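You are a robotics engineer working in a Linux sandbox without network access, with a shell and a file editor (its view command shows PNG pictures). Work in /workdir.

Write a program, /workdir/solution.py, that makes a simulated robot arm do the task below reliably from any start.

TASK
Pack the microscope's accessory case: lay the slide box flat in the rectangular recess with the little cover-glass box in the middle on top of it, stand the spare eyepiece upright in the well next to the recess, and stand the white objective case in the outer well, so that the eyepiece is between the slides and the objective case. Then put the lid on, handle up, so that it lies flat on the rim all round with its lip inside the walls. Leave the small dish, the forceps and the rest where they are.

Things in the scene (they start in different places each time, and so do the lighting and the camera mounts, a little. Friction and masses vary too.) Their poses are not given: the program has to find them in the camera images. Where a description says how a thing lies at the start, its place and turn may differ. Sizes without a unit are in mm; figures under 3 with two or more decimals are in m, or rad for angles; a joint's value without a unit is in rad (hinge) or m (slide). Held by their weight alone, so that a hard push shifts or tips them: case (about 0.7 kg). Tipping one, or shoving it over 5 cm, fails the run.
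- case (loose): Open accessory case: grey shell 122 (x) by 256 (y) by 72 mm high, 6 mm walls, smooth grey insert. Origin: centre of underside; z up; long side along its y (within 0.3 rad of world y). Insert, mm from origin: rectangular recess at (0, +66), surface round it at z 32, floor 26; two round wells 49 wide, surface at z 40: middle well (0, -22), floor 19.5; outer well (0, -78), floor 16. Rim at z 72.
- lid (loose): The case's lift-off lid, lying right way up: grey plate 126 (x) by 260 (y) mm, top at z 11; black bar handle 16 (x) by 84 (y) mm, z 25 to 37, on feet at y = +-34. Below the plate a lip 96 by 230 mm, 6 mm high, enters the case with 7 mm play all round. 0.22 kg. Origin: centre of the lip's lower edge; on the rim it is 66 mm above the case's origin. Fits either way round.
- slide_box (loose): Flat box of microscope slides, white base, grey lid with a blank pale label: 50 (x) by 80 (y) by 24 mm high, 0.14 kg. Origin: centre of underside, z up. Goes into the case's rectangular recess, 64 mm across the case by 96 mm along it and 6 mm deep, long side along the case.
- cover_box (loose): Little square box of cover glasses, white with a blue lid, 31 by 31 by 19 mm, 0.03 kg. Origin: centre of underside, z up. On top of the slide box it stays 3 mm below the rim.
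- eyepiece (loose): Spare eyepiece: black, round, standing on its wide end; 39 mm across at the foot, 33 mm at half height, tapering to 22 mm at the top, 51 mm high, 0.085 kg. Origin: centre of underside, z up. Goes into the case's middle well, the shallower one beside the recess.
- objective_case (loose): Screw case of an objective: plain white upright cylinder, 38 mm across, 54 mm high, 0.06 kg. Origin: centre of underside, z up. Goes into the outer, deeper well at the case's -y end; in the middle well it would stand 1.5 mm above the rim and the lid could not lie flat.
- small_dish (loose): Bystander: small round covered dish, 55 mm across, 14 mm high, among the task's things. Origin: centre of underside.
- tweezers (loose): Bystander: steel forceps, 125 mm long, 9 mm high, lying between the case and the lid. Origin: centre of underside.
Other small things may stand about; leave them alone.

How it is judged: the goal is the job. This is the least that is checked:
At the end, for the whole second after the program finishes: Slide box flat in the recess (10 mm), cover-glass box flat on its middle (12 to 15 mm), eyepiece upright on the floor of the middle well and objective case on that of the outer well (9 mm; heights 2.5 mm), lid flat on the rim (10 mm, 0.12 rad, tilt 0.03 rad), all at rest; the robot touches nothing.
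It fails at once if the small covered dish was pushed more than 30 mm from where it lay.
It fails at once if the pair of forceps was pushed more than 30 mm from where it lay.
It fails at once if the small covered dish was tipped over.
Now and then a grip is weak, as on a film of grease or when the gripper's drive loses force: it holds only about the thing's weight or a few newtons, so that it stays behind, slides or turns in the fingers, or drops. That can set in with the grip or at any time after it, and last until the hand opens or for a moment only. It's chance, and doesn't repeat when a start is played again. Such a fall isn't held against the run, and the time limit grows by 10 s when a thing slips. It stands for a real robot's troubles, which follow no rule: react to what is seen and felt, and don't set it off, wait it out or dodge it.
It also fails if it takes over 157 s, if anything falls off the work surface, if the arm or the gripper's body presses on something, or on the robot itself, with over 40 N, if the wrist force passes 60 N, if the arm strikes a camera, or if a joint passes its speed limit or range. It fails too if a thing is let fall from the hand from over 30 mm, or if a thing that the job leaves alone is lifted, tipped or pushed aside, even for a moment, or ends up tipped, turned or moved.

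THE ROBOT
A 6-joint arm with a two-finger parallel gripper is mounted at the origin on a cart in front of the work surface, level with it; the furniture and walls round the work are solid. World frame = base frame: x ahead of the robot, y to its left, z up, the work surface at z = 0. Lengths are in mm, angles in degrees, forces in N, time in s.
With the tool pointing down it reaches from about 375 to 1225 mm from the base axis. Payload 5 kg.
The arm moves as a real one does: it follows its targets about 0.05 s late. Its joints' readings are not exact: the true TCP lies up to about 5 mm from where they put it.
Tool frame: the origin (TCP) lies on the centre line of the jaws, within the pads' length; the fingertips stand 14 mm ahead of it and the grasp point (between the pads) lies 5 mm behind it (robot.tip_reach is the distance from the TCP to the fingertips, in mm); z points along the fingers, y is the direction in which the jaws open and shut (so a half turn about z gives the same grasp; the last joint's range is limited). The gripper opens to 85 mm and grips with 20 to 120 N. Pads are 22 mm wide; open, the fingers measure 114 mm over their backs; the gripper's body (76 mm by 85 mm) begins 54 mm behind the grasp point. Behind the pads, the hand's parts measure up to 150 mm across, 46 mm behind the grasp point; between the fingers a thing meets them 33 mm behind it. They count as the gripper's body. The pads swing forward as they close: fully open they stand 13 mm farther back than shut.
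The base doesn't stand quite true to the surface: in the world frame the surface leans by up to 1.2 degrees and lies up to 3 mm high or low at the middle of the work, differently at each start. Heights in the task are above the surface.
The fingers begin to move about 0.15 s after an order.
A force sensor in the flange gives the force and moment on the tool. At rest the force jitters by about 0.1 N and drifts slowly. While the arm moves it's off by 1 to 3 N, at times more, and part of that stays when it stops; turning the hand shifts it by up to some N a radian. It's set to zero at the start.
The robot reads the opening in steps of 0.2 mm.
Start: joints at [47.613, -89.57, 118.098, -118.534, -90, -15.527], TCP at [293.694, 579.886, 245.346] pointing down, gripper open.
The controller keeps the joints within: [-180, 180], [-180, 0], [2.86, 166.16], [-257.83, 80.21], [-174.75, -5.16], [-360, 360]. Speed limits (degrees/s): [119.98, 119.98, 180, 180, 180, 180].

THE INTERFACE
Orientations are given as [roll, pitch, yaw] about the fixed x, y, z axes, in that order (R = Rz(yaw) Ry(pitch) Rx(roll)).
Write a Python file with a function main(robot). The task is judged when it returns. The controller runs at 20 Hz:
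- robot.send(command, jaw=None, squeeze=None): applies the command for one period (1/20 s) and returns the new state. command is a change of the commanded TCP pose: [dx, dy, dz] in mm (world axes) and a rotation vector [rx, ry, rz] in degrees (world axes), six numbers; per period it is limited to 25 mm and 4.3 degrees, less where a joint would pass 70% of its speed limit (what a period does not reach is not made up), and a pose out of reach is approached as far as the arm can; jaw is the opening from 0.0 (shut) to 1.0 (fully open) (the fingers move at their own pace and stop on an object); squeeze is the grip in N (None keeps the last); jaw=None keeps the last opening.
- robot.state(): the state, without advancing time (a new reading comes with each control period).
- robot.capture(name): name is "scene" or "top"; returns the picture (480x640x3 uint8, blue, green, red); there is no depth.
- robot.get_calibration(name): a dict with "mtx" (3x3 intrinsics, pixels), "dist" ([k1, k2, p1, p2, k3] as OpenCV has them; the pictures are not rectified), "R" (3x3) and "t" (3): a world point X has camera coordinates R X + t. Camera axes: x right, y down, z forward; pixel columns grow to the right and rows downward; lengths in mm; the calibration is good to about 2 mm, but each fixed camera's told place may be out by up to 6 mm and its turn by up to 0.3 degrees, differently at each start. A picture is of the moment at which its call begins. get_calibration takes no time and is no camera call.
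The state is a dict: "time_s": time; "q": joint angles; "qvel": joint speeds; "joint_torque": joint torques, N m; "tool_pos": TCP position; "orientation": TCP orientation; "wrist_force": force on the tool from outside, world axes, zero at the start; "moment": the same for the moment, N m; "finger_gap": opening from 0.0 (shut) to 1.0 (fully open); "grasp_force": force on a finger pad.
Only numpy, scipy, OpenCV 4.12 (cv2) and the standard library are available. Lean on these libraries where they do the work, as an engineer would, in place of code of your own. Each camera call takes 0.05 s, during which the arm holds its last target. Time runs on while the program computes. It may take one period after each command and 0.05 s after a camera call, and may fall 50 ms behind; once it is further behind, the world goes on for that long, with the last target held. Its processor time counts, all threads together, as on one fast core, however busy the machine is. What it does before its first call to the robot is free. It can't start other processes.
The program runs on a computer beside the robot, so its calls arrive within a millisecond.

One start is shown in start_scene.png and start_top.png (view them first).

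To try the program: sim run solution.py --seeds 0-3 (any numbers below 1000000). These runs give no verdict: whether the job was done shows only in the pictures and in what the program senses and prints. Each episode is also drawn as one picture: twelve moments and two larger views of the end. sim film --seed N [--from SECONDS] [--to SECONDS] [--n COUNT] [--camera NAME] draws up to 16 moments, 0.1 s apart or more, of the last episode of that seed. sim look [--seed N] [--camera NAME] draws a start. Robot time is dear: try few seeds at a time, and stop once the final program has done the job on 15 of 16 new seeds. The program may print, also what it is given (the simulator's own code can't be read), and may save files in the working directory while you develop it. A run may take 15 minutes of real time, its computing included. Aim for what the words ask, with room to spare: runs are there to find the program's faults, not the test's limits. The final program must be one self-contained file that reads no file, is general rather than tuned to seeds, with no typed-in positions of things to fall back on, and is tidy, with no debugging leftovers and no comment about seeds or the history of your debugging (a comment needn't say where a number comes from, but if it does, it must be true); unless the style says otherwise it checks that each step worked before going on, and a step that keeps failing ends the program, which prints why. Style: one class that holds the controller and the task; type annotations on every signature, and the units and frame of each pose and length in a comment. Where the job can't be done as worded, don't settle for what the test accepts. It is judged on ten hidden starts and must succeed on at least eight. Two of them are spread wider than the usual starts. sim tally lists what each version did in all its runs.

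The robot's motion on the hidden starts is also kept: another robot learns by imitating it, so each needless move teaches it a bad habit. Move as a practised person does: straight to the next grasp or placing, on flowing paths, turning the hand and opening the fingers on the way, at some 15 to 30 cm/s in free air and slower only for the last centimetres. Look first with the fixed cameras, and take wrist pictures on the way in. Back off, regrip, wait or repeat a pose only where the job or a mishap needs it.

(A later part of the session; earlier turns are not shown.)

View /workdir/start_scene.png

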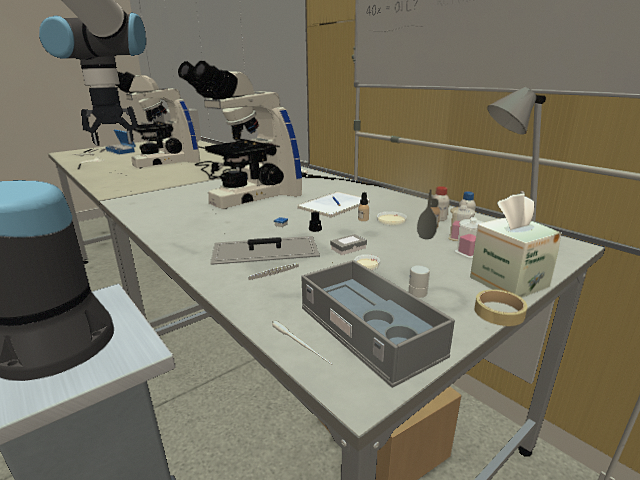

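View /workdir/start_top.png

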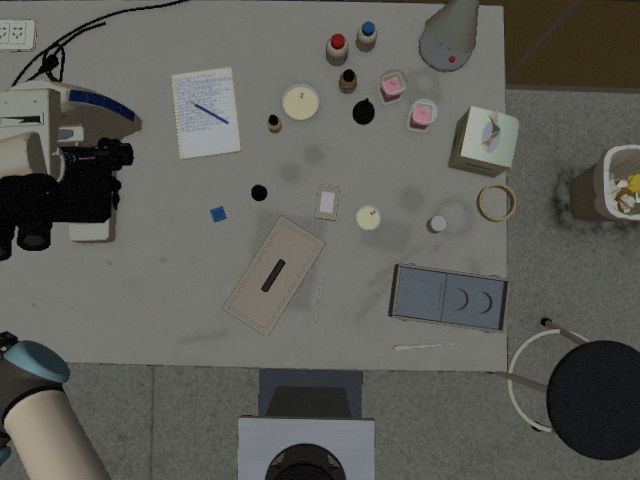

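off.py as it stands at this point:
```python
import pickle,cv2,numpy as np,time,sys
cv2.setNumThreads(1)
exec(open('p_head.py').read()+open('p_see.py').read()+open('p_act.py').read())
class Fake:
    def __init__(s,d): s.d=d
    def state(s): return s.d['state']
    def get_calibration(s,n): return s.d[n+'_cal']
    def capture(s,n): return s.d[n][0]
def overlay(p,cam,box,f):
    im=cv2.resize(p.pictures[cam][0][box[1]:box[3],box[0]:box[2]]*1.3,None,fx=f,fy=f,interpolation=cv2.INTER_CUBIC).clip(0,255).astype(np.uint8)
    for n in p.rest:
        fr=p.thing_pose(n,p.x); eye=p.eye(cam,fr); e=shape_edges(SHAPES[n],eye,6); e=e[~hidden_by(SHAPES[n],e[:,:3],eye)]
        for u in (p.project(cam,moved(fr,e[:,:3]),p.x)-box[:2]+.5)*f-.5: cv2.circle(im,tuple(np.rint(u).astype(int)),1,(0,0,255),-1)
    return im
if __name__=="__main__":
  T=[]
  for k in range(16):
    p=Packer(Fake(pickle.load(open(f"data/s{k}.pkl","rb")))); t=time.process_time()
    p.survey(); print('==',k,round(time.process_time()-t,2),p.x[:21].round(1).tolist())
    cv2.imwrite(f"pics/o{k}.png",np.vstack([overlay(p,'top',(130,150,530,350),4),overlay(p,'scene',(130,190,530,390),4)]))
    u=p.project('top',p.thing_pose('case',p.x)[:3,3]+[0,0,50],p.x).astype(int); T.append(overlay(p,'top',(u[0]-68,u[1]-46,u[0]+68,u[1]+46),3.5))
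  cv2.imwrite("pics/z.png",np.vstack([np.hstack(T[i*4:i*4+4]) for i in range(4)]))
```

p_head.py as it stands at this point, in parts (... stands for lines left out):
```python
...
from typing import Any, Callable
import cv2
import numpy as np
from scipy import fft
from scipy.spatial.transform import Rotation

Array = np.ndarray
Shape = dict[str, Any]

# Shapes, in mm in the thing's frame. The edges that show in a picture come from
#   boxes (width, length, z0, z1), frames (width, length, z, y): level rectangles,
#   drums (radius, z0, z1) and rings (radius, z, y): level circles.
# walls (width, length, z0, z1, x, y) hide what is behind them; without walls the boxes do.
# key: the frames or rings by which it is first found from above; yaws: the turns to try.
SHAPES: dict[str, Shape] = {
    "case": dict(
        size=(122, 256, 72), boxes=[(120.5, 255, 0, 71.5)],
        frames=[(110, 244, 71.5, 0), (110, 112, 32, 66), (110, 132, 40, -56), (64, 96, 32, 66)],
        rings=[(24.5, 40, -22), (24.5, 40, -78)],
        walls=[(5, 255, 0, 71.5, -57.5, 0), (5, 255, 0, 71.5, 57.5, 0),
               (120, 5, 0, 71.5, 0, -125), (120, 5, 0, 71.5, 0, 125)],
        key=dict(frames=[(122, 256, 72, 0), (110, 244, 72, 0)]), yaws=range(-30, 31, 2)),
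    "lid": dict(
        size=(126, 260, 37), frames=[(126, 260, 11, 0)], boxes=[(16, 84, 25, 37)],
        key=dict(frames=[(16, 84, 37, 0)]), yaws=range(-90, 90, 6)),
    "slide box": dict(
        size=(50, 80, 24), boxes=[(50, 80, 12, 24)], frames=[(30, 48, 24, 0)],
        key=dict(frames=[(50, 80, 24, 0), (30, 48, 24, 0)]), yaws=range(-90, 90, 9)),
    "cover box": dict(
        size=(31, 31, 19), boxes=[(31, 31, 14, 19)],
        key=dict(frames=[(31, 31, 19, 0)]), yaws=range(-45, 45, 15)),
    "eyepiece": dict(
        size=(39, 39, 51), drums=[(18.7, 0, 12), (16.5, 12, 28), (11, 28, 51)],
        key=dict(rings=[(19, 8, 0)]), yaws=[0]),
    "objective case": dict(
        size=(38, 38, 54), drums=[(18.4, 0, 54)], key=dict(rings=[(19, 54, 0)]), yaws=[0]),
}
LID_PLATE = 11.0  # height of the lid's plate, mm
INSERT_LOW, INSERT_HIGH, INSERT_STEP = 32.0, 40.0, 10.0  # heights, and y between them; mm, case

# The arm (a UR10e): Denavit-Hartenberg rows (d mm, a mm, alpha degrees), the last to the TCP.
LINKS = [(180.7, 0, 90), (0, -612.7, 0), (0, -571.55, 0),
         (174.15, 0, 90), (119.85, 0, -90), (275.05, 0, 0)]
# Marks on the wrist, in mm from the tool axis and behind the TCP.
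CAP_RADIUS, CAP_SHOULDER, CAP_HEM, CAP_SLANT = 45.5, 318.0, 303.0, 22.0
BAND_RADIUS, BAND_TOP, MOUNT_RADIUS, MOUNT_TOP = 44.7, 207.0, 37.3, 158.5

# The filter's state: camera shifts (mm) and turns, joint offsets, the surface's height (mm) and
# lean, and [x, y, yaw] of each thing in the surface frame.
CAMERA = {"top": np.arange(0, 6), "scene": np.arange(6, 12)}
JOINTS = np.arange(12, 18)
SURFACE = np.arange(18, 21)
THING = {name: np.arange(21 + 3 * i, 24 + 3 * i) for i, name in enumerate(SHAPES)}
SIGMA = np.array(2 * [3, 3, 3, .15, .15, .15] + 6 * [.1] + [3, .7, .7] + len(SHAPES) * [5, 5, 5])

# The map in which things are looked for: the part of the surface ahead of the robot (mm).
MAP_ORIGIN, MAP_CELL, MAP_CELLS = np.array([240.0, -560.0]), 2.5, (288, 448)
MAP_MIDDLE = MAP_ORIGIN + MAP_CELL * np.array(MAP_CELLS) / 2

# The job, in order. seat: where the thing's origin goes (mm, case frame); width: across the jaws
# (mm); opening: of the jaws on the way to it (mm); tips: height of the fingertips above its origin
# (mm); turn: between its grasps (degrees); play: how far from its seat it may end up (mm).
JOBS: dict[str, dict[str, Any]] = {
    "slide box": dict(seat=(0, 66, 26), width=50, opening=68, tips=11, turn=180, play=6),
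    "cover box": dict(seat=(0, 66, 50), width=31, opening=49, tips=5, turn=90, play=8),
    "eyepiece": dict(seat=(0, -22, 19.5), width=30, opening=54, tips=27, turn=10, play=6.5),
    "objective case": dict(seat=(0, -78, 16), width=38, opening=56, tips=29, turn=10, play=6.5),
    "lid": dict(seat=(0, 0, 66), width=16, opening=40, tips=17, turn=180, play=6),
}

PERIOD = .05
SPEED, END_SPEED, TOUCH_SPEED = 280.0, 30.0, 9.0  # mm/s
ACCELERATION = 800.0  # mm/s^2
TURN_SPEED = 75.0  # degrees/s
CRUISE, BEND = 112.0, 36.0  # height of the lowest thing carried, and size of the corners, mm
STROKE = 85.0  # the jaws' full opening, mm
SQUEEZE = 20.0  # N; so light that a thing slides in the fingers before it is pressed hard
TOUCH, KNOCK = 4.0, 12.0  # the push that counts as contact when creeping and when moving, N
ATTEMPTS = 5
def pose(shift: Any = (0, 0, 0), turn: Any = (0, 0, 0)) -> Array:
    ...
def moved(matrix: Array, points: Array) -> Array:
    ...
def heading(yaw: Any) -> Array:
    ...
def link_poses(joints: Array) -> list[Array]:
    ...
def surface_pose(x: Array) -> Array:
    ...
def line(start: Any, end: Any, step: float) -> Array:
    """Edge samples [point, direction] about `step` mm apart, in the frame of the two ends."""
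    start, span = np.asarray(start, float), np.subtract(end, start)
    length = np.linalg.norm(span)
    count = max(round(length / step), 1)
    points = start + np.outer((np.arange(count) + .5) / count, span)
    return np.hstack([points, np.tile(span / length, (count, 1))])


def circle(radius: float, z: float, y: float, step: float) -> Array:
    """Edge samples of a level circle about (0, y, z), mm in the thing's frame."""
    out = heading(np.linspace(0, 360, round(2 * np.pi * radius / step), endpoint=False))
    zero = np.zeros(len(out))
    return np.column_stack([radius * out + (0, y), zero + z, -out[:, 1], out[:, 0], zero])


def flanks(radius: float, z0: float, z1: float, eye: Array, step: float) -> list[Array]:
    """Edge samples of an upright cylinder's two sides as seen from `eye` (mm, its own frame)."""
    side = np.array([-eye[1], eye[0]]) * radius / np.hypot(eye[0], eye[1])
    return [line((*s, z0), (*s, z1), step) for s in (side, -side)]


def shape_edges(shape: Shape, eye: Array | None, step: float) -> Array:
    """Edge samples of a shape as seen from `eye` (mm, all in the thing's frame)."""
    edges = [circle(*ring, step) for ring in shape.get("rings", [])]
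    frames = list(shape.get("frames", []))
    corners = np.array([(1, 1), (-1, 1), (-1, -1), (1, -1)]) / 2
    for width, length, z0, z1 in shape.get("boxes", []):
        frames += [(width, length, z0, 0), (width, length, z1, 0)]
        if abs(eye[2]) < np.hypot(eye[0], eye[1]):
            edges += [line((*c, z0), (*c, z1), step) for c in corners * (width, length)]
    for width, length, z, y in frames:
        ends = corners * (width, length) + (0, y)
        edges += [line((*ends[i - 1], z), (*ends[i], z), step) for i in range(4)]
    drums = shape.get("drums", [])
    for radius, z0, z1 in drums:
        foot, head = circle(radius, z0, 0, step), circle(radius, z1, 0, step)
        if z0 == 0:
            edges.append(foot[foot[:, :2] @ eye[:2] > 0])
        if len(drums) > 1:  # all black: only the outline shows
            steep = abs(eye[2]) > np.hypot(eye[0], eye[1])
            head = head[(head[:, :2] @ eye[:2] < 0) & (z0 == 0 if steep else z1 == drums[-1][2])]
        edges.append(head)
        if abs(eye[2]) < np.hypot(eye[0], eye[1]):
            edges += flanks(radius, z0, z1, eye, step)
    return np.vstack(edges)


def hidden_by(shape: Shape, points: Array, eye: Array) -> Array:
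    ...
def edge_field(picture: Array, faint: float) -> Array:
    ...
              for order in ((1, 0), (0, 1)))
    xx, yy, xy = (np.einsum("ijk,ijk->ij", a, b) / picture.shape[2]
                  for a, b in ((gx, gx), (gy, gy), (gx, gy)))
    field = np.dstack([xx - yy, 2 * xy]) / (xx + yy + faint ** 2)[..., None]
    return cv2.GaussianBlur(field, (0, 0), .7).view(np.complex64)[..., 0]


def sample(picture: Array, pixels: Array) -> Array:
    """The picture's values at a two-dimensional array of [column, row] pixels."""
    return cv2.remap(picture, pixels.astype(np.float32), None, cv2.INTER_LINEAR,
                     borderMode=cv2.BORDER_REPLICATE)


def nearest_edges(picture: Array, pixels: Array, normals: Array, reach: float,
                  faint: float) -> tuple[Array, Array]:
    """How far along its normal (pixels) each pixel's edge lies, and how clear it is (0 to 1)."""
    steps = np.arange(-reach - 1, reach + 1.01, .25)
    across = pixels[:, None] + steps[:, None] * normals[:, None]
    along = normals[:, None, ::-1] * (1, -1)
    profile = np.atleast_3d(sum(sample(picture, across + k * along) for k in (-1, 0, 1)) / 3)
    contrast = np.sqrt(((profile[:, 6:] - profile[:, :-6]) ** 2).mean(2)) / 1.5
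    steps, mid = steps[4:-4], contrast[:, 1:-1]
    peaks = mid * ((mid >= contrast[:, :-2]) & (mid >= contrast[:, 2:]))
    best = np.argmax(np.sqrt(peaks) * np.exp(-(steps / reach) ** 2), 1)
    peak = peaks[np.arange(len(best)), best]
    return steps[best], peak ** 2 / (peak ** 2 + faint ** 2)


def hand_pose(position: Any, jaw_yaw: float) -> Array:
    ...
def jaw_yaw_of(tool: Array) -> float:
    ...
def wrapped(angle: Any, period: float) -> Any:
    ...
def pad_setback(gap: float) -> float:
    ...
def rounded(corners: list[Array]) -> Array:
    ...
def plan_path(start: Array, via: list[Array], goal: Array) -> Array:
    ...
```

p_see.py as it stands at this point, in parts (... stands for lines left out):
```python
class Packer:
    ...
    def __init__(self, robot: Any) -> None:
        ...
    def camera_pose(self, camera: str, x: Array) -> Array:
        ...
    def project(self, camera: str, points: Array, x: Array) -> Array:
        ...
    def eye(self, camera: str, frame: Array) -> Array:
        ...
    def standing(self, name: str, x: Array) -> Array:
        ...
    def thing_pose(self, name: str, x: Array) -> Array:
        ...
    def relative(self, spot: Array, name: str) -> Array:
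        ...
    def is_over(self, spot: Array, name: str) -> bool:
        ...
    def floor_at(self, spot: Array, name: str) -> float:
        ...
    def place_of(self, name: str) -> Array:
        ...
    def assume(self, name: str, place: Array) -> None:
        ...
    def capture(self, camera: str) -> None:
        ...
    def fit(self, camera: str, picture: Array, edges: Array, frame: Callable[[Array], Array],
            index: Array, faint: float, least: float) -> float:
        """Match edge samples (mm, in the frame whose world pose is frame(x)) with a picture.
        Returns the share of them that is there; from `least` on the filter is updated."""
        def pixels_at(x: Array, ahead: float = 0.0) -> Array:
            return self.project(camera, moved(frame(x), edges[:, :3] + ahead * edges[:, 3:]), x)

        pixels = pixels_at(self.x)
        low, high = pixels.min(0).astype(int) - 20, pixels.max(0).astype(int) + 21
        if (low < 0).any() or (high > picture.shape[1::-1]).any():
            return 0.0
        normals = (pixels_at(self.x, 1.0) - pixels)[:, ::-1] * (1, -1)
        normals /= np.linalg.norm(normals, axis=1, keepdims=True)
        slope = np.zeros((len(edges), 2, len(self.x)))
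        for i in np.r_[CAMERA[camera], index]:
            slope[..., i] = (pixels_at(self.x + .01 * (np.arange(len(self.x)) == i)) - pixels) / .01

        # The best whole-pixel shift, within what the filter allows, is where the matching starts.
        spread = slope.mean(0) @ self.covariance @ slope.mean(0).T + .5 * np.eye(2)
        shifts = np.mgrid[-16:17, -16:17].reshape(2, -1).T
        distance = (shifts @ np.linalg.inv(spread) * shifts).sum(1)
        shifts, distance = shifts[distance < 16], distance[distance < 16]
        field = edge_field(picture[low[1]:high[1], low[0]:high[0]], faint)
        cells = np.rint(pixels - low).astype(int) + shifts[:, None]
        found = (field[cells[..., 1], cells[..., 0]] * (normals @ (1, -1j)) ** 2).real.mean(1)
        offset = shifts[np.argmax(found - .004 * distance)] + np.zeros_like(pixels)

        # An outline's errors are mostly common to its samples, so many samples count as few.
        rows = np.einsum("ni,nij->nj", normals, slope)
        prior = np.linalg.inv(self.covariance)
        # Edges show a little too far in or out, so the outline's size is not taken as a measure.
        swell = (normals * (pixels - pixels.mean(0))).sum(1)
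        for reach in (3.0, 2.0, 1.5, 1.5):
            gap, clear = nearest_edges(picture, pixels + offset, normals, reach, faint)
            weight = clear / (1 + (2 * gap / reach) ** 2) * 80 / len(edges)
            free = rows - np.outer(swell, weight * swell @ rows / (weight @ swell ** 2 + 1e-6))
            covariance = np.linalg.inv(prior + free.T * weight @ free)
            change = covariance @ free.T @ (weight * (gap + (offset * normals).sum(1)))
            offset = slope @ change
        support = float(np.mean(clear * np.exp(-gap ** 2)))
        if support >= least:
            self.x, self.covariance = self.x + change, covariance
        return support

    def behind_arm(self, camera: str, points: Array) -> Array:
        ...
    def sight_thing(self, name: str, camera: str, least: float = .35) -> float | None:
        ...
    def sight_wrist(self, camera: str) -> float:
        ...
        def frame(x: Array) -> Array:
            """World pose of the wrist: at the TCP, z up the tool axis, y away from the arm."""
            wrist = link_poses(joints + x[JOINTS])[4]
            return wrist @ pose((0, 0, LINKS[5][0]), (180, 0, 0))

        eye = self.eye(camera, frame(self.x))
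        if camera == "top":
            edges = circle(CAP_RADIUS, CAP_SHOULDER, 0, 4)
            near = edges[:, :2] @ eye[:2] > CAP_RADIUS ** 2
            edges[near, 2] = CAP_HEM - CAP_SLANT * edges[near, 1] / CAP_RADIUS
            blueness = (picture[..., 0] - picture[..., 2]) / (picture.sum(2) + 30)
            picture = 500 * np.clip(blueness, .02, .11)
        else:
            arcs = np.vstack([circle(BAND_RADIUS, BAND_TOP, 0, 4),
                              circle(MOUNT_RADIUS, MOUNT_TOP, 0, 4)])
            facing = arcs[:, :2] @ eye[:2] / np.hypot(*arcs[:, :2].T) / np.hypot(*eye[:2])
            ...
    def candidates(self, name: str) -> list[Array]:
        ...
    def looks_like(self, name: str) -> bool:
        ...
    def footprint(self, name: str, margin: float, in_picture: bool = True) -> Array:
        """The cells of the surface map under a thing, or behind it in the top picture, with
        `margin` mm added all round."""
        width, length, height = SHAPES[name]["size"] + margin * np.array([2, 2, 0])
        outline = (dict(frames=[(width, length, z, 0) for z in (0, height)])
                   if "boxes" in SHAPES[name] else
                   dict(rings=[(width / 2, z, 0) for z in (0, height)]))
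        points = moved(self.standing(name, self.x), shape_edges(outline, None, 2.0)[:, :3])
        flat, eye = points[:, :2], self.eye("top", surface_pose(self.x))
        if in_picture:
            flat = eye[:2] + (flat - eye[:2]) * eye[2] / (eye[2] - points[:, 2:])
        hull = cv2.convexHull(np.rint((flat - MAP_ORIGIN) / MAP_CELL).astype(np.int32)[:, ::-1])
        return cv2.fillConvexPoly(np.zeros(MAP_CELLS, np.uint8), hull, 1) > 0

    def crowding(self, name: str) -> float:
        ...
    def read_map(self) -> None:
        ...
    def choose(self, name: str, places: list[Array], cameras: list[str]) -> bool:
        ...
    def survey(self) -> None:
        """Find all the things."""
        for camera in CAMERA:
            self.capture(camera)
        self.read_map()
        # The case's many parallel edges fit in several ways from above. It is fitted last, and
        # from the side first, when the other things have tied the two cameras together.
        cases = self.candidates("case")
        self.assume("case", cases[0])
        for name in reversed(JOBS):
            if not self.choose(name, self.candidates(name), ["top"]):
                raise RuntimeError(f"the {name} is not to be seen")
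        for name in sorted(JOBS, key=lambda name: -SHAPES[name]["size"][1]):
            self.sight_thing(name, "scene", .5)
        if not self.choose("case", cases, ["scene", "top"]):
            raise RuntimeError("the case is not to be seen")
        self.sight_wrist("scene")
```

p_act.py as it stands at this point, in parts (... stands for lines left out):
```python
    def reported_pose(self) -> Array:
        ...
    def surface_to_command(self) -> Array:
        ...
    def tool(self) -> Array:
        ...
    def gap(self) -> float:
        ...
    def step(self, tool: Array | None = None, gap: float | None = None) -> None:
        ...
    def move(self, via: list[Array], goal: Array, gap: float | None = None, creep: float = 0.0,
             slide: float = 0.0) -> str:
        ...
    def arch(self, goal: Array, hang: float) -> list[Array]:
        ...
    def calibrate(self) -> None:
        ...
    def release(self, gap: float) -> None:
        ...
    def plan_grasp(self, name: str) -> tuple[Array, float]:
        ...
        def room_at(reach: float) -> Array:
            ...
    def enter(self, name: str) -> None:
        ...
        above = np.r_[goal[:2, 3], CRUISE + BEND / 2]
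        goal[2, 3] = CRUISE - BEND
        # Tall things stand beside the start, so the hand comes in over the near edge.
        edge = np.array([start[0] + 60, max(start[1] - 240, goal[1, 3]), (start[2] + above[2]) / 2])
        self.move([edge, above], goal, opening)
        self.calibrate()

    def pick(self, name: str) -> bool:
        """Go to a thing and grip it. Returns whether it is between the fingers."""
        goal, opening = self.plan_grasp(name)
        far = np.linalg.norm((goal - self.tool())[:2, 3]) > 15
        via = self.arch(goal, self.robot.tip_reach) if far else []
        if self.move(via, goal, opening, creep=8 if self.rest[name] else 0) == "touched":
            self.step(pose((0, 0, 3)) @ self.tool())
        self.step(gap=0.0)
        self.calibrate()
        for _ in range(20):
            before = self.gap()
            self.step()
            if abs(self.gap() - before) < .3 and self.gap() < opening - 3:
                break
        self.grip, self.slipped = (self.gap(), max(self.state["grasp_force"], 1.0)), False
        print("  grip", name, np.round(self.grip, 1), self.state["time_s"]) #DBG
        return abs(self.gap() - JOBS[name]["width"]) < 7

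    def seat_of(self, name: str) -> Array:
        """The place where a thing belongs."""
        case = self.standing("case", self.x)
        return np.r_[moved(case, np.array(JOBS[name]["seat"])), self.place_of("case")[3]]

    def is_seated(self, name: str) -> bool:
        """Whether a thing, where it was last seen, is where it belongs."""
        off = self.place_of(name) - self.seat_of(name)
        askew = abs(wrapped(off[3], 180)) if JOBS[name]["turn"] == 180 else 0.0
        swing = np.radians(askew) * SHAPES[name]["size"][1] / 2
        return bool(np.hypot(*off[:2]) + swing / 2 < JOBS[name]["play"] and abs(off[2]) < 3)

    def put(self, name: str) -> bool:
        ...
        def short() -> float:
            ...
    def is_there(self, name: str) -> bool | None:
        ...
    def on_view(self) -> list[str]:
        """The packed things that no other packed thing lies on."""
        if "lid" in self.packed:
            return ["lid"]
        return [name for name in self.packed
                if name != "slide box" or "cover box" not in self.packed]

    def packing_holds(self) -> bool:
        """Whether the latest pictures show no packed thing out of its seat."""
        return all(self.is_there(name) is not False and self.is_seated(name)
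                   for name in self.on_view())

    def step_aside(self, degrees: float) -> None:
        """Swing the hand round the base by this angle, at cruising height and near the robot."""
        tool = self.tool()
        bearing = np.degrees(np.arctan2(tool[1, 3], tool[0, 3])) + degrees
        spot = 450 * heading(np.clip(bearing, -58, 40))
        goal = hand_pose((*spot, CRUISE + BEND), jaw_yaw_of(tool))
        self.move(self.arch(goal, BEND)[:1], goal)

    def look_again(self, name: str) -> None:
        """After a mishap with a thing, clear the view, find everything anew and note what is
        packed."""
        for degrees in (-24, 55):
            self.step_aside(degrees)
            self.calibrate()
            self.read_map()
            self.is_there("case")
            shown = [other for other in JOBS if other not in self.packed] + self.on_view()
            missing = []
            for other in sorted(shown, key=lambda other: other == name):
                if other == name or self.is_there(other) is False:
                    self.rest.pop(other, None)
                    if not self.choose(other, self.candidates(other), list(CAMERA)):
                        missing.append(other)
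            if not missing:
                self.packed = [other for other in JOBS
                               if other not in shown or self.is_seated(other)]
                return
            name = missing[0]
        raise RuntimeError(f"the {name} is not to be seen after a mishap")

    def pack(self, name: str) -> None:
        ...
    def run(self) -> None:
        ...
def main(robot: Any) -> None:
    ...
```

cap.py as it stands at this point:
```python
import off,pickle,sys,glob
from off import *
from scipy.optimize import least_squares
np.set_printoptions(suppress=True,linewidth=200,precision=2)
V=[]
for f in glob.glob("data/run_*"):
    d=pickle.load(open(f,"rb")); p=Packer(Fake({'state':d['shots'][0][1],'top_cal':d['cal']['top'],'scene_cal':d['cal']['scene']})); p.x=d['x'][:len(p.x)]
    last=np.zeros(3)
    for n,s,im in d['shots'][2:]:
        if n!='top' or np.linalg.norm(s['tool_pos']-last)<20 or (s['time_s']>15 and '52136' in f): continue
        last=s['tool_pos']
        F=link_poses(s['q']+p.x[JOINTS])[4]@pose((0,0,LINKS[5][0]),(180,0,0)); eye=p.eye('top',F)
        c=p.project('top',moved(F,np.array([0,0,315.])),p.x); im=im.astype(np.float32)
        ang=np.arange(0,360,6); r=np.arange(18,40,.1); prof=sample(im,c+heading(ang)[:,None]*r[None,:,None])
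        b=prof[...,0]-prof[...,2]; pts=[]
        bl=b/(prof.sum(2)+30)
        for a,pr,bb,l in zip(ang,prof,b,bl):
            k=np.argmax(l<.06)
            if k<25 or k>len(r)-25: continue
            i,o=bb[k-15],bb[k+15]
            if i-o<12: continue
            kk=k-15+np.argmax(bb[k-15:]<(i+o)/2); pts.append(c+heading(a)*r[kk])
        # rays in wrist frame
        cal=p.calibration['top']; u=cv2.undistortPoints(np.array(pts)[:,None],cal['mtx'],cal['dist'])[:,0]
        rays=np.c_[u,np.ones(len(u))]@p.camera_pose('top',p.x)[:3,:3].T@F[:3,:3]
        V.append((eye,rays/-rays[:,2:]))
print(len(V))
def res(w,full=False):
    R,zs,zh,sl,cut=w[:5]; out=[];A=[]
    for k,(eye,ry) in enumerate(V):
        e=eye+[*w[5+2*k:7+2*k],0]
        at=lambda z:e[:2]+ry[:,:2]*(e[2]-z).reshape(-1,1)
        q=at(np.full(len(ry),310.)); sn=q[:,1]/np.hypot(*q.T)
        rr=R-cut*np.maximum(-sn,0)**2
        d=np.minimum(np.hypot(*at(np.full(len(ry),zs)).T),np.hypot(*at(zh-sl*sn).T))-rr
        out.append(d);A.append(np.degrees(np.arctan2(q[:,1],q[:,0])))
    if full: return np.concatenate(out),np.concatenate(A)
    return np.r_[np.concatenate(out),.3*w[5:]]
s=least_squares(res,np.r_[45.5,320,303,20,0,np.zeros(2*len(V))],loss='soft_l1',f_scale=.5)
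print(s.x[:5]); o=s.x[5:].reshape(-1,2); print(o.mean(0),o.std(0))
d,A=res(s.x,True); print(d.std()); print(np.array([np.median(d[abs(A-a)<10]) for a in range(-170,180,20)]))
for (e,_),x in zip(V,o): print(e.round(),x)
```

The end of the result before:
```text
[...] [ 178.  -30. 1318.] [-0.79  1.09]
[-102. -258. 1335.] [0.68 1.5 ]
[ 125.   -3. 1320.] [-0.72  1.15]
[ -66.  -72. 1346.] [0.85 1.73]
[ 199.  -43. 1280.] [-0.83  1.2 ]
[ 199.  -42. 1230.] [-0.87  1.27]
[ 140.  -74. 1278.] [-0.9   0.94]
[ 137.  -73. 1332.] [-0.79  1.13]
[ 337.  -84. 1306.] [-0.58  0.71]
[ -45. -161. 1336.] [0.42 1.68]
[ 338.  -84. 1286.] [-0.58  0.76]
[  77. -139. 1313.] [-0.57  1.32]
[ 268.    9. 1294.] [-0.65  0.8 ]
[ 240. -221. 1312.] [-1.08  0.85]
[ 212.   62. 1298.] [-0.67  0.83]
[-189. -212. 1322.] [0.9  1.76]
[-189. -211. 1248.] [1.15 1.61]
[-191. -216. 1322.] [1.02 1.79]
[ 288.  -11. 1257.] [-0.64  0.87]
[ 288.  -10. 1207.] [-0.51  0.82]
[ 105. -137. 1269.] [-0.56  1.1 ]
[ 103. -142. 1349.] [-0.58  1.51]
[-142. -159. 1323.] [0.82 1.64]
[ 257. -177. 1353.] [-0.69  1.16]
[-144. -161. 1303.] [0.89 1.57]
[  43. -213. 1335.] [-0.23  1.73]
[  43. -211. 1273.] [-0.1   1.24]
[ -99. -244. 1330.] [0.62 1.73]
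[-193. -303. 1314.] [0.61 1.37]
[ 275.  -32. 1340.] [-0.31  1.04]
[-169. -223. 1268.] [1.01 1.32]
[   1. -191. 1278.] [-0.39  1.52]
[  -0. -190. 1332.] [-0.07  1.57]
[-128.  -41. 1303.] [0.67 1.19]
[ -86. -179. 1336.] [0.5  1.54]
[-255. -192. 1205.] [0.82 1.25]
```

```bash
cd /workdir; python3 - <<'E'
import re
s=open('p_head.py').read()
a=s.index("# Shapes, in mm"); b=s.index('    "lid": dict(\n')
s=s[:a]+'''# Shapes as they show in pictures, in mm in the thing's frame, made of
#   boxes (width, length, z0, z1), frames (width, length, z, y): level rectangles,
#   drums (radius, z0, z1) and rings (radius, z, y): level circles.
# walls (width, length, z0, z1, x, y) hide what is behind them; without walls the solids do.
# key: the outline by which it is first found from above; yaws: the turns at which it is tried.
SHAPES: dict[str, Shape] = {
    "case": dict(
        size=(122, 256, 72),
        walls=[(5, 254, 0, 71.5, -57.5, 0), (5, 254, 0, 71.5, 57.5, 0),
               (120, 5, 0, 71.5, 0, -124.5), (120, 5, 0, 71.5, 0, 124.5)],
        key=dict(frames=[(122, 256, 72, 0), (110, 244, 72, 0)]), yaws=range(-30, 31, 2)),
'''+s[b:]
s=s.replace('''    """Edge samples [point, direction] about `step` mm apart, in the frame of the two ends."""''','''    """Edge samples about `step` mm apart, in the frame of the two ends. A sample holds a point,
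    the edge's direction, and -1 or 1 if a dark wall shows below or above it, else 0."""''')
s=s.replace("np.tile(span / length, (count, 1))","np.tile([*span / length, 0], (count, 1))").replace("out[:, 0], zero])","out[:, 0], zero, zero])")
a=s.index("def shape_edges"); b=s.index('    drums = shape.get("drums"')
s=s[:a]+'''def rectangle(width: float, length: float, z: float, y: float, step: float) -> Array:
    """Edge samples of a level rectangle about (0, y, z), mm in the thing's frame."""
    ends = CORNERS * (width, length) + (0, y)
    return np.vstack([line((*ends[i - 1], z), (*ends[i], z), step) for i in range(4)])


def case_edges(eye: Array, step: float) -> Array:
    """Edge samples of the case as seen from `eye` (mm, all in the case's frame)."""
    def wall(top: Array, foot: Any, outward: int) -> Array:
        """The upper and lower edges of those parts of a wall that face the eye."""
        low = top.copy()
        low[:, 2], low[:, 6], top[:, 6] = foot, 1, -1
        both = np.vstack([top, low])
        return both[outward * ((eye[:2] - both[:, :2]) * both[:, [4, 3]]) @ (1, -1) > 0]

    outside, inside = rectangle(120.5, 255, 71.5, 0, step), rectangle(110, 244, 71.5, 0, step)
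    edges = [wall(outside.copy(), 0, 1), wall(rectangle(64, 96, INSERT_LOW, 66, step), 26, -1),
             wall(inside, np.where(inside[:, 1] > INSERT_STEP, INSERT_LOW, INSERT_HIGH), -1),
             outside[((eye[:2] - outside[:, :2]) * outside[:, [4, 3]]) @ (1, -1) <= 0]]
    for _, y, floor in (JOBS["eyepiece"]["seat"], JOBS["objective case"]["seat"]):
        edges.append(wall(circle(24.5, INSERT_HIGH, y, step / 2), floor, -1))
    if eye[2] < np.hypot(eye[0], eye[1]):
        edges += [line((*c, 0), (*c, 71.5), step) for c in CORNERS * (120.5, 255)]
    return np.vstack(edges)


def shape_edges(shape: Shape, eye: Array | None, step: float) -> Array:
    """Edge samples of a shape as seen from `eye` (mm, all in the thing's frame)."""
    if "walls" in shape:
        return case_edges(eye, step)
    edges = [circle(*ring, step) for ring in shape.get("rings", [])]
    edges += [rectangle(*frame, step) for frame in shape.get("frames", [])]
    for width, length, z0, z1 in shape.get("boxes", []):
        edges += [rectangle(width, length, z, 0, step) for z in (z0, z1)]
        if eye[2] < np.hypot(eye[0], eye[1]):
            edges += [line((*c, z0), (*c, z1), step) for c in CORNERS * (width, length)]
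'''+s[b:]
s=s.replace("LID_PLATE = 11.0","CORNERS = np.array([(1, 1), (-1, 1), (-1, -1), (1, -1)]) / 2\nLID_PLATE = 11.0")
s=s.replace('''def sample(''','''def darkening_field(picture: Array, faint: float) -> Array:
    """Per pixel a complex number that points to the darker side, sized as in edge_field."""
    grey = np.atleast_3d(picture).mean(2, dtype=np.float32)
    fall = np.dstack([cv2.Sobel(grey, -1, *order, scale=-1 / 8) for order in ((1, 0), (0, 1))])
    fall /= np.sqrt((fall ** 2).sum(2, keepdims=True) + 4 * faint ** 2)
    return fall.view(np.complex64)[..., 0]


def sample(''')
s=s.replace('''normals: Array, reach: float,
                  faint: float) -> tuple[Array, Array]:
    """How far along its normal (pixels) each pixel's edge lies, and how clear it is (0 to 1)."""''','''normals: Array, dark: Array, reach: float,
                  faint: float) -> tuple[Array, Array]:
    """How far along its normal (pixels) each pixel's edge lies, and how clear it is (0 to 1).
    `dark` is 1 where the edge is darker ahead, -1 where it is darker behind, 0 if unknown."""''')
s=s.replace('''    contrast = np.sqrt(((profile[:, 6:] - profile[:, :-6]) ** 2).mean(2)) / 1.5
''','''    rise = (profile[:, 6:] - profile[:, :-6]) / 1.5
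    contrast = np.sqrt((rise ** 2).mean(2)) * (dark[:, None] * rise.sum(2) <= 0)
''')
s=s.replace("CAP_RADIUS, CAP_SHOULDER, CAP_HEM, CAP_SLANT = 45.5, 318.0, 303.0, 22.0","CAP_RADIUS, CAP_SHOULDER, CAP_HEM, CAP_SLANT, CAP_CUT, CAP_Y = 46.2, 322.0, 307.0, 30.0, 3.0, 0.0\nW_THING, W_WRIST = 40.0, 15.0").replace("207.0, 37.3, 158.5","209.5, 37.3, 161.0")
open('p_head.py','w').write(s)

s=open('p_see.py').read()
s=s.replace('''        def pixels_at(x: Array, ahead: float = 0.0) -> Array:
            return self.project(camera, moved(frame(x), edges[:, :3] + ahead * edges[:, 3:]), x)''','''        def pixels_at(x: Array, shift: Any = 0.0) -> Array:
            return self.project(camera, moved(frame(x), edges[:, :3] + shift), x)''')
s=s.replace("pixels_at(self.x, 1.0)","pixels_at(self.x, edges[:, 3:6])")
s=s.replace('''        slope = np.zeros(''','''        dark = edges[:, 6] * np.sign(((pixels_at(self.x, (0, 0, 1)) - pixels) * normals).sum(1))
        slope = np.zeros(''')
a=s.index("        field = edge_field(picture[low"); b=s.index("        offset = shifts[")
s=s[:a]+'''        patch, facing = picture[low[1]:high[1], low[0]:high[0]], normals @ (1, -1j)
        column, row = (np.rint(pixels - low).astype(int) + shifts[:, None]).transpose(2, 0, 1)
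        found = edge_field(patch, faint)[row, column] * facing ** 2
        if dark.any():
            found = np.where(dark, darkening_field(patch, faint)[row, column] * facing * dark, found)
        found = found.real.mean(1)
'''+s[b:]
s=s.replace("normals, reach, faint)","normals, dark, reach, faint)").replace("* 80 / len(edges)","* (W_WRIST if index is JOINTS else W_THING) / len(edges)")
s=s.replace('''            edges[near, 2] = CAP_HEM - CAP_SLANT * edges[near, 1] / CAP_RADIUS
''','''            outward = edges[:, 1] / CAP_RADIUS
            edges[near, 2] = np.minimum(CAP_HEM - CAP_SLANT * outward[near], CAP_SHOULDER + 10)
            edges[:, :2] *= 1 - CAP_CUT / CAP_RADIUS * np.minimum(outward, 0)[:, None] ** 2
            edges[:, 1] += CAP_Y
''').replace('''            blueness = (picture[..., 0] - picture[..., 2]) / (picture.sum(2) + 30)
            picture = 500 * np.clip(blueness, .02, .11)
''','''            picture = np.clip(picture[..., 0] - picture[..., 2], -5, 40) * 1.5
''')
s=s.replace('''            facing = arcs[''','''            arcs[:, 6] = np.where(arcs[:, 2] > MOUNT_TOP, 1, -1)
            facing = arcs[''')
s=s.replace('''if "boxes" in SHAPES[name] else''','''if "drums" not in SHAPES[name] else''')
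a=s.index("        # The case's many parallel"); 
s=s[:a]+'''        for name in SHAPES:
            if not self.choose(name, self.candidates(name), ["top"]):
                raise RuntimeError(f"the {name} is not to be seen")
        for name in SHAPES:
            self.sight_thing(name, "scene", .5)
        self.sight_wrist("scene")
'''
open('p_see.py','w').write(s)
E
OMP_NUM_THREADS=1 python3 off.py | grep -E '^(case|==)' | sed 's/np.float64//g;s/array//g'
```

View /workdir/pics/z.png

```text
case [((0.79), ([415.7, 282.2, -16.7])), ((0.27), ([ 455.5, -270.6,  -20. ])), ((0.42), ([432.1, 337.9, -16.6]))]
== 0 0.32 [0.1, 0.3, -0.9, -0.0, -0.0, 0.0, 0.4, 2.4, 1.9, -0.2, 0.0, -0.2, -0.0, -0.0, -0.0, -0.0, -0.0, 0.0, -0.2, 0.8, -0.0]
case [((0.77), ([ 445.3, -196.5,   15.4])), ((0.21), ([388. , 167.5, -30. ])), ((0.67), ([ 442. , -184.2,   15.5]))]
== 1 0.31 [1.1, -1.4, 0.7, 0.1, 0.1, -0.0, -4.9, -0.7, 3.7, -0.0, -0.0, 0.1, 0.1, -0.1, -0.0, 0.0, 0.0, 0.0, -1.8, 0.1, 0.6]
case [((0.66), ([496.1, 176.2, -14.1])), ((0.35), ([512.4, 236.7, -14.2])), ((0.1), ([899.7, -16.2,   0. ]))]
== 2 0.32 [0.3, 0.7, 0.4, -0.0, -0.0, -0.1, 2.6, -0.8, 0.6, -0.1, 0.2, -0.0, -0.0, -0.0, -0.0, -0.0, -0.0, 0.0, -1.7, 1.0, -0.3]
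case [((0.73), ([ 480.7, -300.7,    3. ])), ((0.27), ([451.7, 240.1, -16. ])), ((0.34), ([ 476.7, -237.2,    3.1]))]
== 3 0.31 [-0.9, 0.8, 1.1, 0.0, -0.0, 0.0, 2.9, -1.8, -1.4, 0.0, 0.1, 0.1, 0.0, 0.0, 0.0, 0.0, 0.0, 0.0, 0.2, 0.2, -1.1]
case [((0.72), ([464.5, 186.1, -14.6])), ((0.21), ([ 503.7, -274.8,  -14. ])), ((0.35), ([480. , 246.4, -14.7]))]
== 4 0.3 [0.8, -1.0, -0.8, 0.1, 0.0, -0.0, -0.8, -0.3, 3.8, -0.0, 0.1, 0.1, 0.1, -0.0, 0.0, 0.0, 0.0, 0.0, 1.1, -0.3, 0.6]
case [((0.67), ([ 434.7, -252.6,   -7.8])), ((0.37), ([ 426.1, -312.6,   -7.8])), ((0.07), ([897.1, -16.1,   0. ]))]
== 5 0.32 [0.3, 0.2, 0.2, -0.0, 0.0, -0.1, -0.6, -1.1, 2.0, 0.0, 0.1, 0.1, 0.0, -0.0, 0.0, 0.0, 0.0, 0.0, -0.2, 0.6, -0.2]
case [((0.71), ([432.2, 244.3,  -4. ])), ((0.36), ([436.6, 303.2,  -4.1])), ((0.07), ([896.1, -27.9,   0. ]))]
== 6 0.32 [-0.3, -1.0, 1.1, 0.0, -0.0, 0.1, 2.2, 2.6, 0.6, -0.2, 0.1, 0.0, 0.1, -0.0, 0.0, 0.0, 0.0, 0.0, 3.1, 0.4, 0.3]
case [((0.75), ([ 475.1, -242.9,   -9.5])), ((0.37), ([ 482.1, -201.4,   -9.5])), ((0.34), ([ 464.7, -307.8,   -8.9]))]
== 7 0.3 [-0.4, 0.4, 1.1, 0.0, -0.0, 0.1, 0.4, -0.6, 0.4, -0.1, -0.1, -0.0, 0.0, -0.0, 0.0, 0.0, 0.0, 0.0, 0.3, 1.0, -0.5]
case [((0.73), ([516.4, 152.4,   9.8])), ((0.36), ([ 433.4, -194. ,   27.9])), ((0.07), ([895. , -19.1,   0. ]))]
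== 8 0.29 [0.3, 0.3, 0.4, 0.0, 0.0, 0.0, -1.3, -0.5, -0.8, 0.0, -0.1, 0.1, 0.0, 0.0, 0.0, 0.0, 0.0, 0.0, 0.9, -0.3, 0.4]
case [((0.66), ([ 492.6, -182.5,    9.5])), ((0.33), ([ 489. , -154.5,    8.6])), ((0.29), ([459.7, 144.1,  14. ]))]
== 9 0.32 [-0.6, 0.8, -0.4, -0.0, -0.0, -0.1, 2.3, 0.9, 2.9, -0.0, 0.2, -0.1, 0.0, -0.0, -0.0, -0.0, -0.0, 0.0, -2.5, -0.2, 0.4]
case [((0.74), ([445. , 262.7, -12.1])), ((0.36), ([458.1, 321.3, -12.1])), ((0.08), ([896.5, -13.2,   0. ]))]
== 10 0.29 [0.3, -0.7, -0.1, 0.0, 0.0, 0.0, -0.8, 2.2, 2.1, -0.1, -0.0, -0.1, 0.0, -0.0, -0.0, -0.0, 0.0, 0.0, 1.3, 0.6, 0.2]
case [((0.74), ([438. , 225.8, -16.1])), ((0.35), ([455.5, 285. , -16.1])), ((0.07), ([888.9,  61.2,   0. ]))]
== 11 0.3 [0.9, -0.1, 1.0, 0.0, 0.0, 0.0, -0.8, -2.3, 2.0, 0.0, 0.0, 0.1, 0.1, -0.0, 0.0, 0.0, 0.0, 0.0, -1.3, -0.2, -0.3]
case [((0.78), ([ 465.9, -233.1,  -11.3])), ((0.4), ([ 473.8, -193. ,  -11.1])), ((0.25), ([465.4, 108.6,  16. ]))]
== 12 0.31 [0.0, 0.4, -1.2, 0.0, 0.1, -0.1, -1.3, -1.9, 2.9, 0.1, -0.0, 0.2, 0.0, 0.0, 0.0, 0.0, 0.0, 0.0, 0.2, -0.4, -0.7]
case [((0.63), ([475.3, -91.9,  -8.2])), ((0.21), ([399.5, 286.9, -30. ])), ((0.06), ([908.4, -13.7,  -2. ]))]
== 13 0.31 [-0.3, 1.2, -1.8, -0.0, 0.0, -0.0, 1.8, 0.3, 2.2, 0.0, 0.1, -0.0, -0.0, -0.0, -0.0, -0.0, -0.0, 0.0, -1.5, 0.4, 0.2]
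case [((0.73), ([ 438.5, -219.2,   12.6])), ((0.36), ([ 446.6, -257.2,   12.4])), ((0.07), ([893.5,  -9.8,  -2. ]))]
== 14 0.31 [0.2, -0.4, 0.8, 0.0, 0.0, 0.1, -0.2, 0.3, 3.9, -0.1, 0.1, 0.1, 0.1, -0.1, -0.0, 0.0, 0.0, 0.0, -0.9, -0.3, -0.4]
case [((0.69), ([467.2, 309.2, -15.5])), ((0.29), ([ 428.1, -165.9,   -2. ])), ((0.05), ([896.4, -16.8,  -2. ]))]
== 15 0.3 [0.9, -0.1, -0.1, 0.0, 0.0, 0.1, -0.5, -2.6, 3.1, 0.0, -0.0, -0.0, 0.0, -0.0, -0.0, -0.0, 0.0, 0.0, -3.3, 1.0, -0.6]
```

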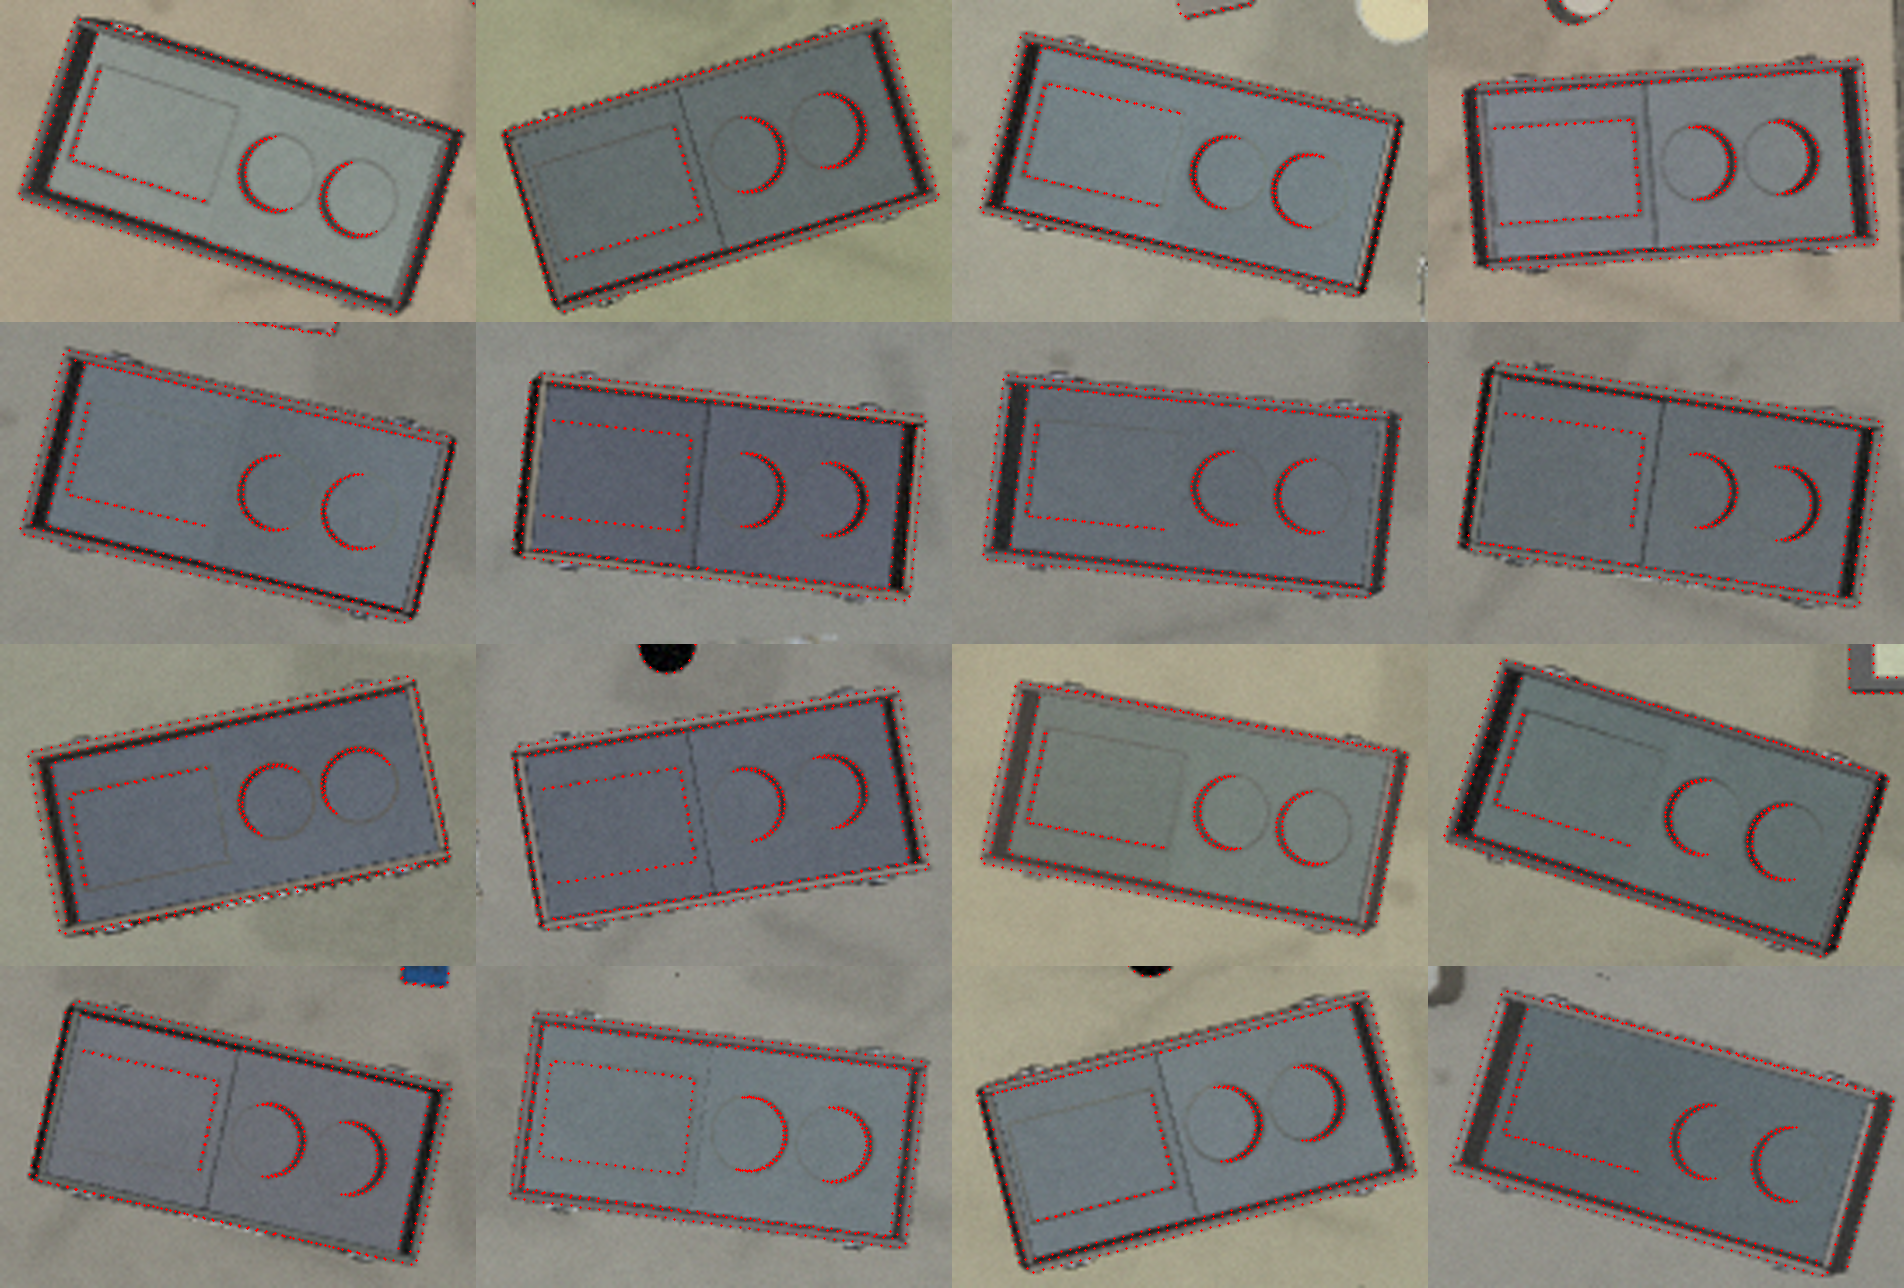

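```bash
cd /workdir; python3 - <<'E'
s=open('p_head.py').read()
s=s.replace("len(SHAPES) * [5, 5, 5])","len(SHAPES) * [30, 30, 10])")
open('p_head.py','w').write(s)
s=open('p_see.py').read()
s=s.replace("distance = (shifts @ np.linalg.inv(spread) * shifts).sum(1)","distance = (shifts @ (np.linalg.inv(spread) + np.eye(2) / 12) * shifts).sum(1)")
open('p_see.py','w').write(s)
s=open('p_act.py').read()
a=s.index("    def packing_holds"); b=s.index("    def step_aside")
s=s[:a]+'''    def packing_holds(self) -> bool:
        """Whether the latest pictures show no packed thing clearly out of its seat."""
        return all(self.is_there(name) is not False and self.is_seated(name, 2.0)
                   for name in self.on_view())

'''+s[b:]
s=s.replace('''name: str) -> bool:
        """Whether a thing, where it was last seen, is where it belongs."""''','''name: str, leeway: float = 1.0) -> bool:
        """Whether a thing was last seen where it belongs, within `leeway` times its play."""''').replace('< JOBS[name]["play"] and abs(off[2]) < 3)','< leeway * JOBS[name]["play"]\n                    and abs(off[2]) < 3)')
s=s.replace('            self.is_there("case")\n','            if "lid" not in self.packed and name != "lid":\n                self.is_there("case")\n')
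open('p_act.py','w').write(s)
E
cat > ev.py <<'E'
import off,pickle,sys,glob,copy
from off import *
off.print=lambda *a,**k:None
np.set_printoptions(suppress=True,linewidth=200,precision=1)
RUNS=[]
for f in sorted(glob.glob("data/run_*")):
    d=pickle.load(open(f,"rb")); d['f']=f[9:-4]
    d['pairs']=[[(n,s,i.astype(np.float32)) for n,s,i in d['shots'][k:k+2]] for k in range(0,len(d['shots'])-1,2)]
    d['kind']=[]
    for pr in d['pairs']:
        t=pr[0][1]['time_s']; l=[l for l in d['log'] if l[2]['time_s']<=t+1e-6]
        j=l[-1][1] if l else None
        d['kind'].append('pick' if j==0 else 'put' if j and l[-1][2]['grasp_force']>5 and np.abs(l[-1][0][:2]).max()<1 else None)
    RUNS.append(d)
def base(d):
    p=Packer(Fake({'state':d['shots'][0][1],'top_cal':d['cal']['top'],'scene_cal':d['cal']['scene'],'top':[d['shots'][0][2]],'scene':[d['shots'][1][2]]})); return p
def evaluate(v=False):
    E=[];S={'top':[],'scene':[]};Z=[]
    for d in RUNS:
        p=base(d); p.survey(); pend=[]; held=None
        for pr,kind in list(zip(d['pairs'],d['kind']))[1:]:
            tcp=np.linalg.inv(surface_pose(p.x))@link_poses(pr[0][1]['q']+p.x[JOINTS])[5]
            for n,s,i in pr: p.pictures[n]=(i,s['q'])
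            if kind=='pick':
                name=min(JOBS,key=lambda n:np.linalg.norm(p.place_of(n)[:2]-tcp[:2,3])); o=moved(np.linalg.inv(tcp),p.place_of(name)[:3]); o[1]=0; held=(name,o)
            if kind=='put' and held and p.is_over(tcp[:2,3],'case'):
                at=moved(tcp,held[1]); seat=p.seat_of(held[0]); dz=at[2]-seat[2]
                if abs(dz)<4: Z.append(dz)
                p.assume(held[0],seat)
                if held[0]!='lid': pend.append((held[0],at,p.x.copy(),dz))
                held=None
            for it in list(pend):
                q=copy.copy(p); q.x=it[2].copy(); q.covariance=np.eye(len(q.x))*1e-8; q.assume(it[0],q.place_of(it[0]))
                r=q.sight_thing(it[0],'top')
                if r and r>.7 and q.looks_like(it[0]) and not(it[0]=='slide box' and p.rest['cover box']>0):
                    e=q.place_of(it[0])[:2]-it[1][:2]; pend=[u for u in pend if u is not it]
                    if np.abs(e).max()<6: E.append(e)
                    if v: print(d['f'],it[0],e,'dz %.1f'%it[3])
            for n in CAMERA: S[n].append(p.sight_wrist(n))
        if v: print(p.x[:21].round(2).tolist())
    E=np.array(E); return "mean %s std %s max %.1f dz %.2f+-%.2f sup %.3f %.3f n %d"%(E.mean(0).round(2).tolist(),E.std(0).round(2).tolist(),np.hypot(*E.T).max(),np.mean(Z),np.std(Z),np.mean(S['top']),np.mean(S['scene']),len(E))
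if __name__=="__main__":
    print(evaluate(True))
    for a in sys.argv[1:]:
        k,vs=a.split('='); old=getattr(off,k)
        for v in vs.split(','): setattr(off,k,float(v)); print(k,v,evaluate())
        setattr(off,k,old)
E
OMP_NUM_THREADS=1 python3 ev.py CAP_Y=-1.5,1.5 CAP_CUT=0,1.5,4.5 CAP_SHOULDER=317,327 CAP_HEM=302,312 CAP_SLANT=20,40 W_WRIST=5,40 W_THING=15,80 CAP_RADIUS=45.5,47
```

```text
52136 slide box [ 5.2 -1.7] dz 2.2
[6.12, -6.41, -8.73, -0.06, 0.06, -0.06, -4.23, -0.44, -1.51, -0.1, 0.13, -0.07, 0.14, -0.11, 0.16, -0.11, 0.02, 0.0, -1.95, -0.14, 0.57]
63691 slide box [ 4.3 -0.9] dz -0.4
63691 cover box [ 0.7 -4.4] dz -0.8
63691 objective case [-0.2 -5.2] dz -0.3
[0.51, -3.53, -6.75, -0.12, -0.2, 0.15, 1.74, 1.66, -1.85, 0.15, 0.08, 0.12, 0.11, -0.09, 0.12, -0.09, -0.02, 0.0, -2.89, 0.2, -1.13]
68321 slide box [4.2 0. ] dz 0.5
68321 cover box [ 2.4 -0.6] dz 0.2
68321 eyepiece [2.6 1.2] dz -0.3
68321 objective case [1.5 1.3] dz -0.5
[3.45, -2.6, -4.88, -0.23, -0.11, 0.04, 1.4, -0.66, -1.48, -0.09, 0.21, -0.1, 0.11, -0.1, 0.05, -0.1, -0.03, 0.0, -1.7, 0.83, -0.35]
84254 slide box [1.7 2.2] dz 0.1
84254 cover box [-0.4  1.8] dz -0.4
84254 eyepiece [0.5 1.9] dz 0.2
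84254 objective case [-0.3  1.2] dz -1.7
[3.46, -2.95, -3.35, -0.21, -0.16, 0.04, -2.29, 2.55, 1.46, -0.09, 0.08, -0.24, 0.06, -0.05, -0.05, -0.1, -0.01, 0.0, 1.12, 0.74, -0.11]
mean [1.86, -0.27] std [1.85, 2.36] max 5.5 dz -0.14+-0.82 sup 0.646 0.581 n 12
CAP_Y -1.5 mean [1.47, -0.29] std [1.52, 1.52] max 4.5 dz -0.15+-0.80 sup 0.676 0.672 n 12
CAP_Y 1.5 mean [2.53, 0.49] std [2.06, 2.57] max 6.6 dz 0.08+-1.18 sup 0.612 0.532 n 11
CAP_CUT 0 mean [1.55, -0.21] std [1.49, 1.62] max 4.4 dz -0.13+-0.80 sup 0.592 0.676 n 12
CAP_CUT 1.5 mean [1.66, -0.2] std [1.64, 1.93] max 4.8 dz -0.13+-0.81 sup 0.656 0.644 n 12
CAP_CUT 4.5 mean [2.09, -0.12] std [1.81, 2.57] max 5.6 dz -0.14+-0.81 sup 0.555 0.576 n 12
CAP_SHOULDER 317 mean [1.62, -0.6] std [1.57, 1.64] max 4.8 dz -0.08+-0.79 sup 0.663 0.637 n 12
CAP_SHOULDER 327 mean [2.45, 0.88] std [1.94, 2.3] max 5.8 dz -0.17+-0.82 sup 0.552 0.575 n 11
CAP_HEM 302 mean [1.81, -0.37] std [1.74, 2.11] max 5.0 dz -0.13+-0.81 sup 0.631 0.608 n 12
CAP_HEM 312 mean [1.89, -0.1] std [1.92, 2.49] max 5.5 dz -0.14+-0.82 sup 0.632 0.579 n 12
CAP_SLANT 20 mean [1.77, -0.33] std [1.71, 2.14] max 5.0 dz -0.12+-0.80 sup 0.639 0.616 n 12
CAP_SLANT 40 mean [1.88, -0.26] std [1.88, 2.42] max 5.5 dz -0.14+-0.82 sup 0.641 0.577 n 12
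W_WRIST 5 mean [1.99, 0.22] std [1.43, 2.28] max 5.3 dz -0.02+-1.29 sup 0.430 0.613 n 12
W_WRIST 40 mean [1.51, 0.01] std [1.67, 1.88] max 4.2 dz -0.10+-0.81 sup 0.691 0.694 n 12
W_THING 15 mean [1.98, -0.26] std [1.73, 2.14] max 5.2 dz -0.10+-0.87 sup 0.655 0.647 n 12
W_THING 80 mean [1.81, -0.22] std [1.86, 2.49] max 5.7 dz -0.13+-0.78 sup 0.637 0.569 n 12
CAP_RADIUS 45.5 mean [1.87, -0.26] std [1.77, 2.23] max 5.1 dz -0.12+-0.81 sup 0.564 0.608 n 12
CAP_RADIUS 47 mean [1.92, -0.08] std [1.72, 2.34] max 5.1 dz -0.17+-0.81 sup 0.556 0.622 n 12
```

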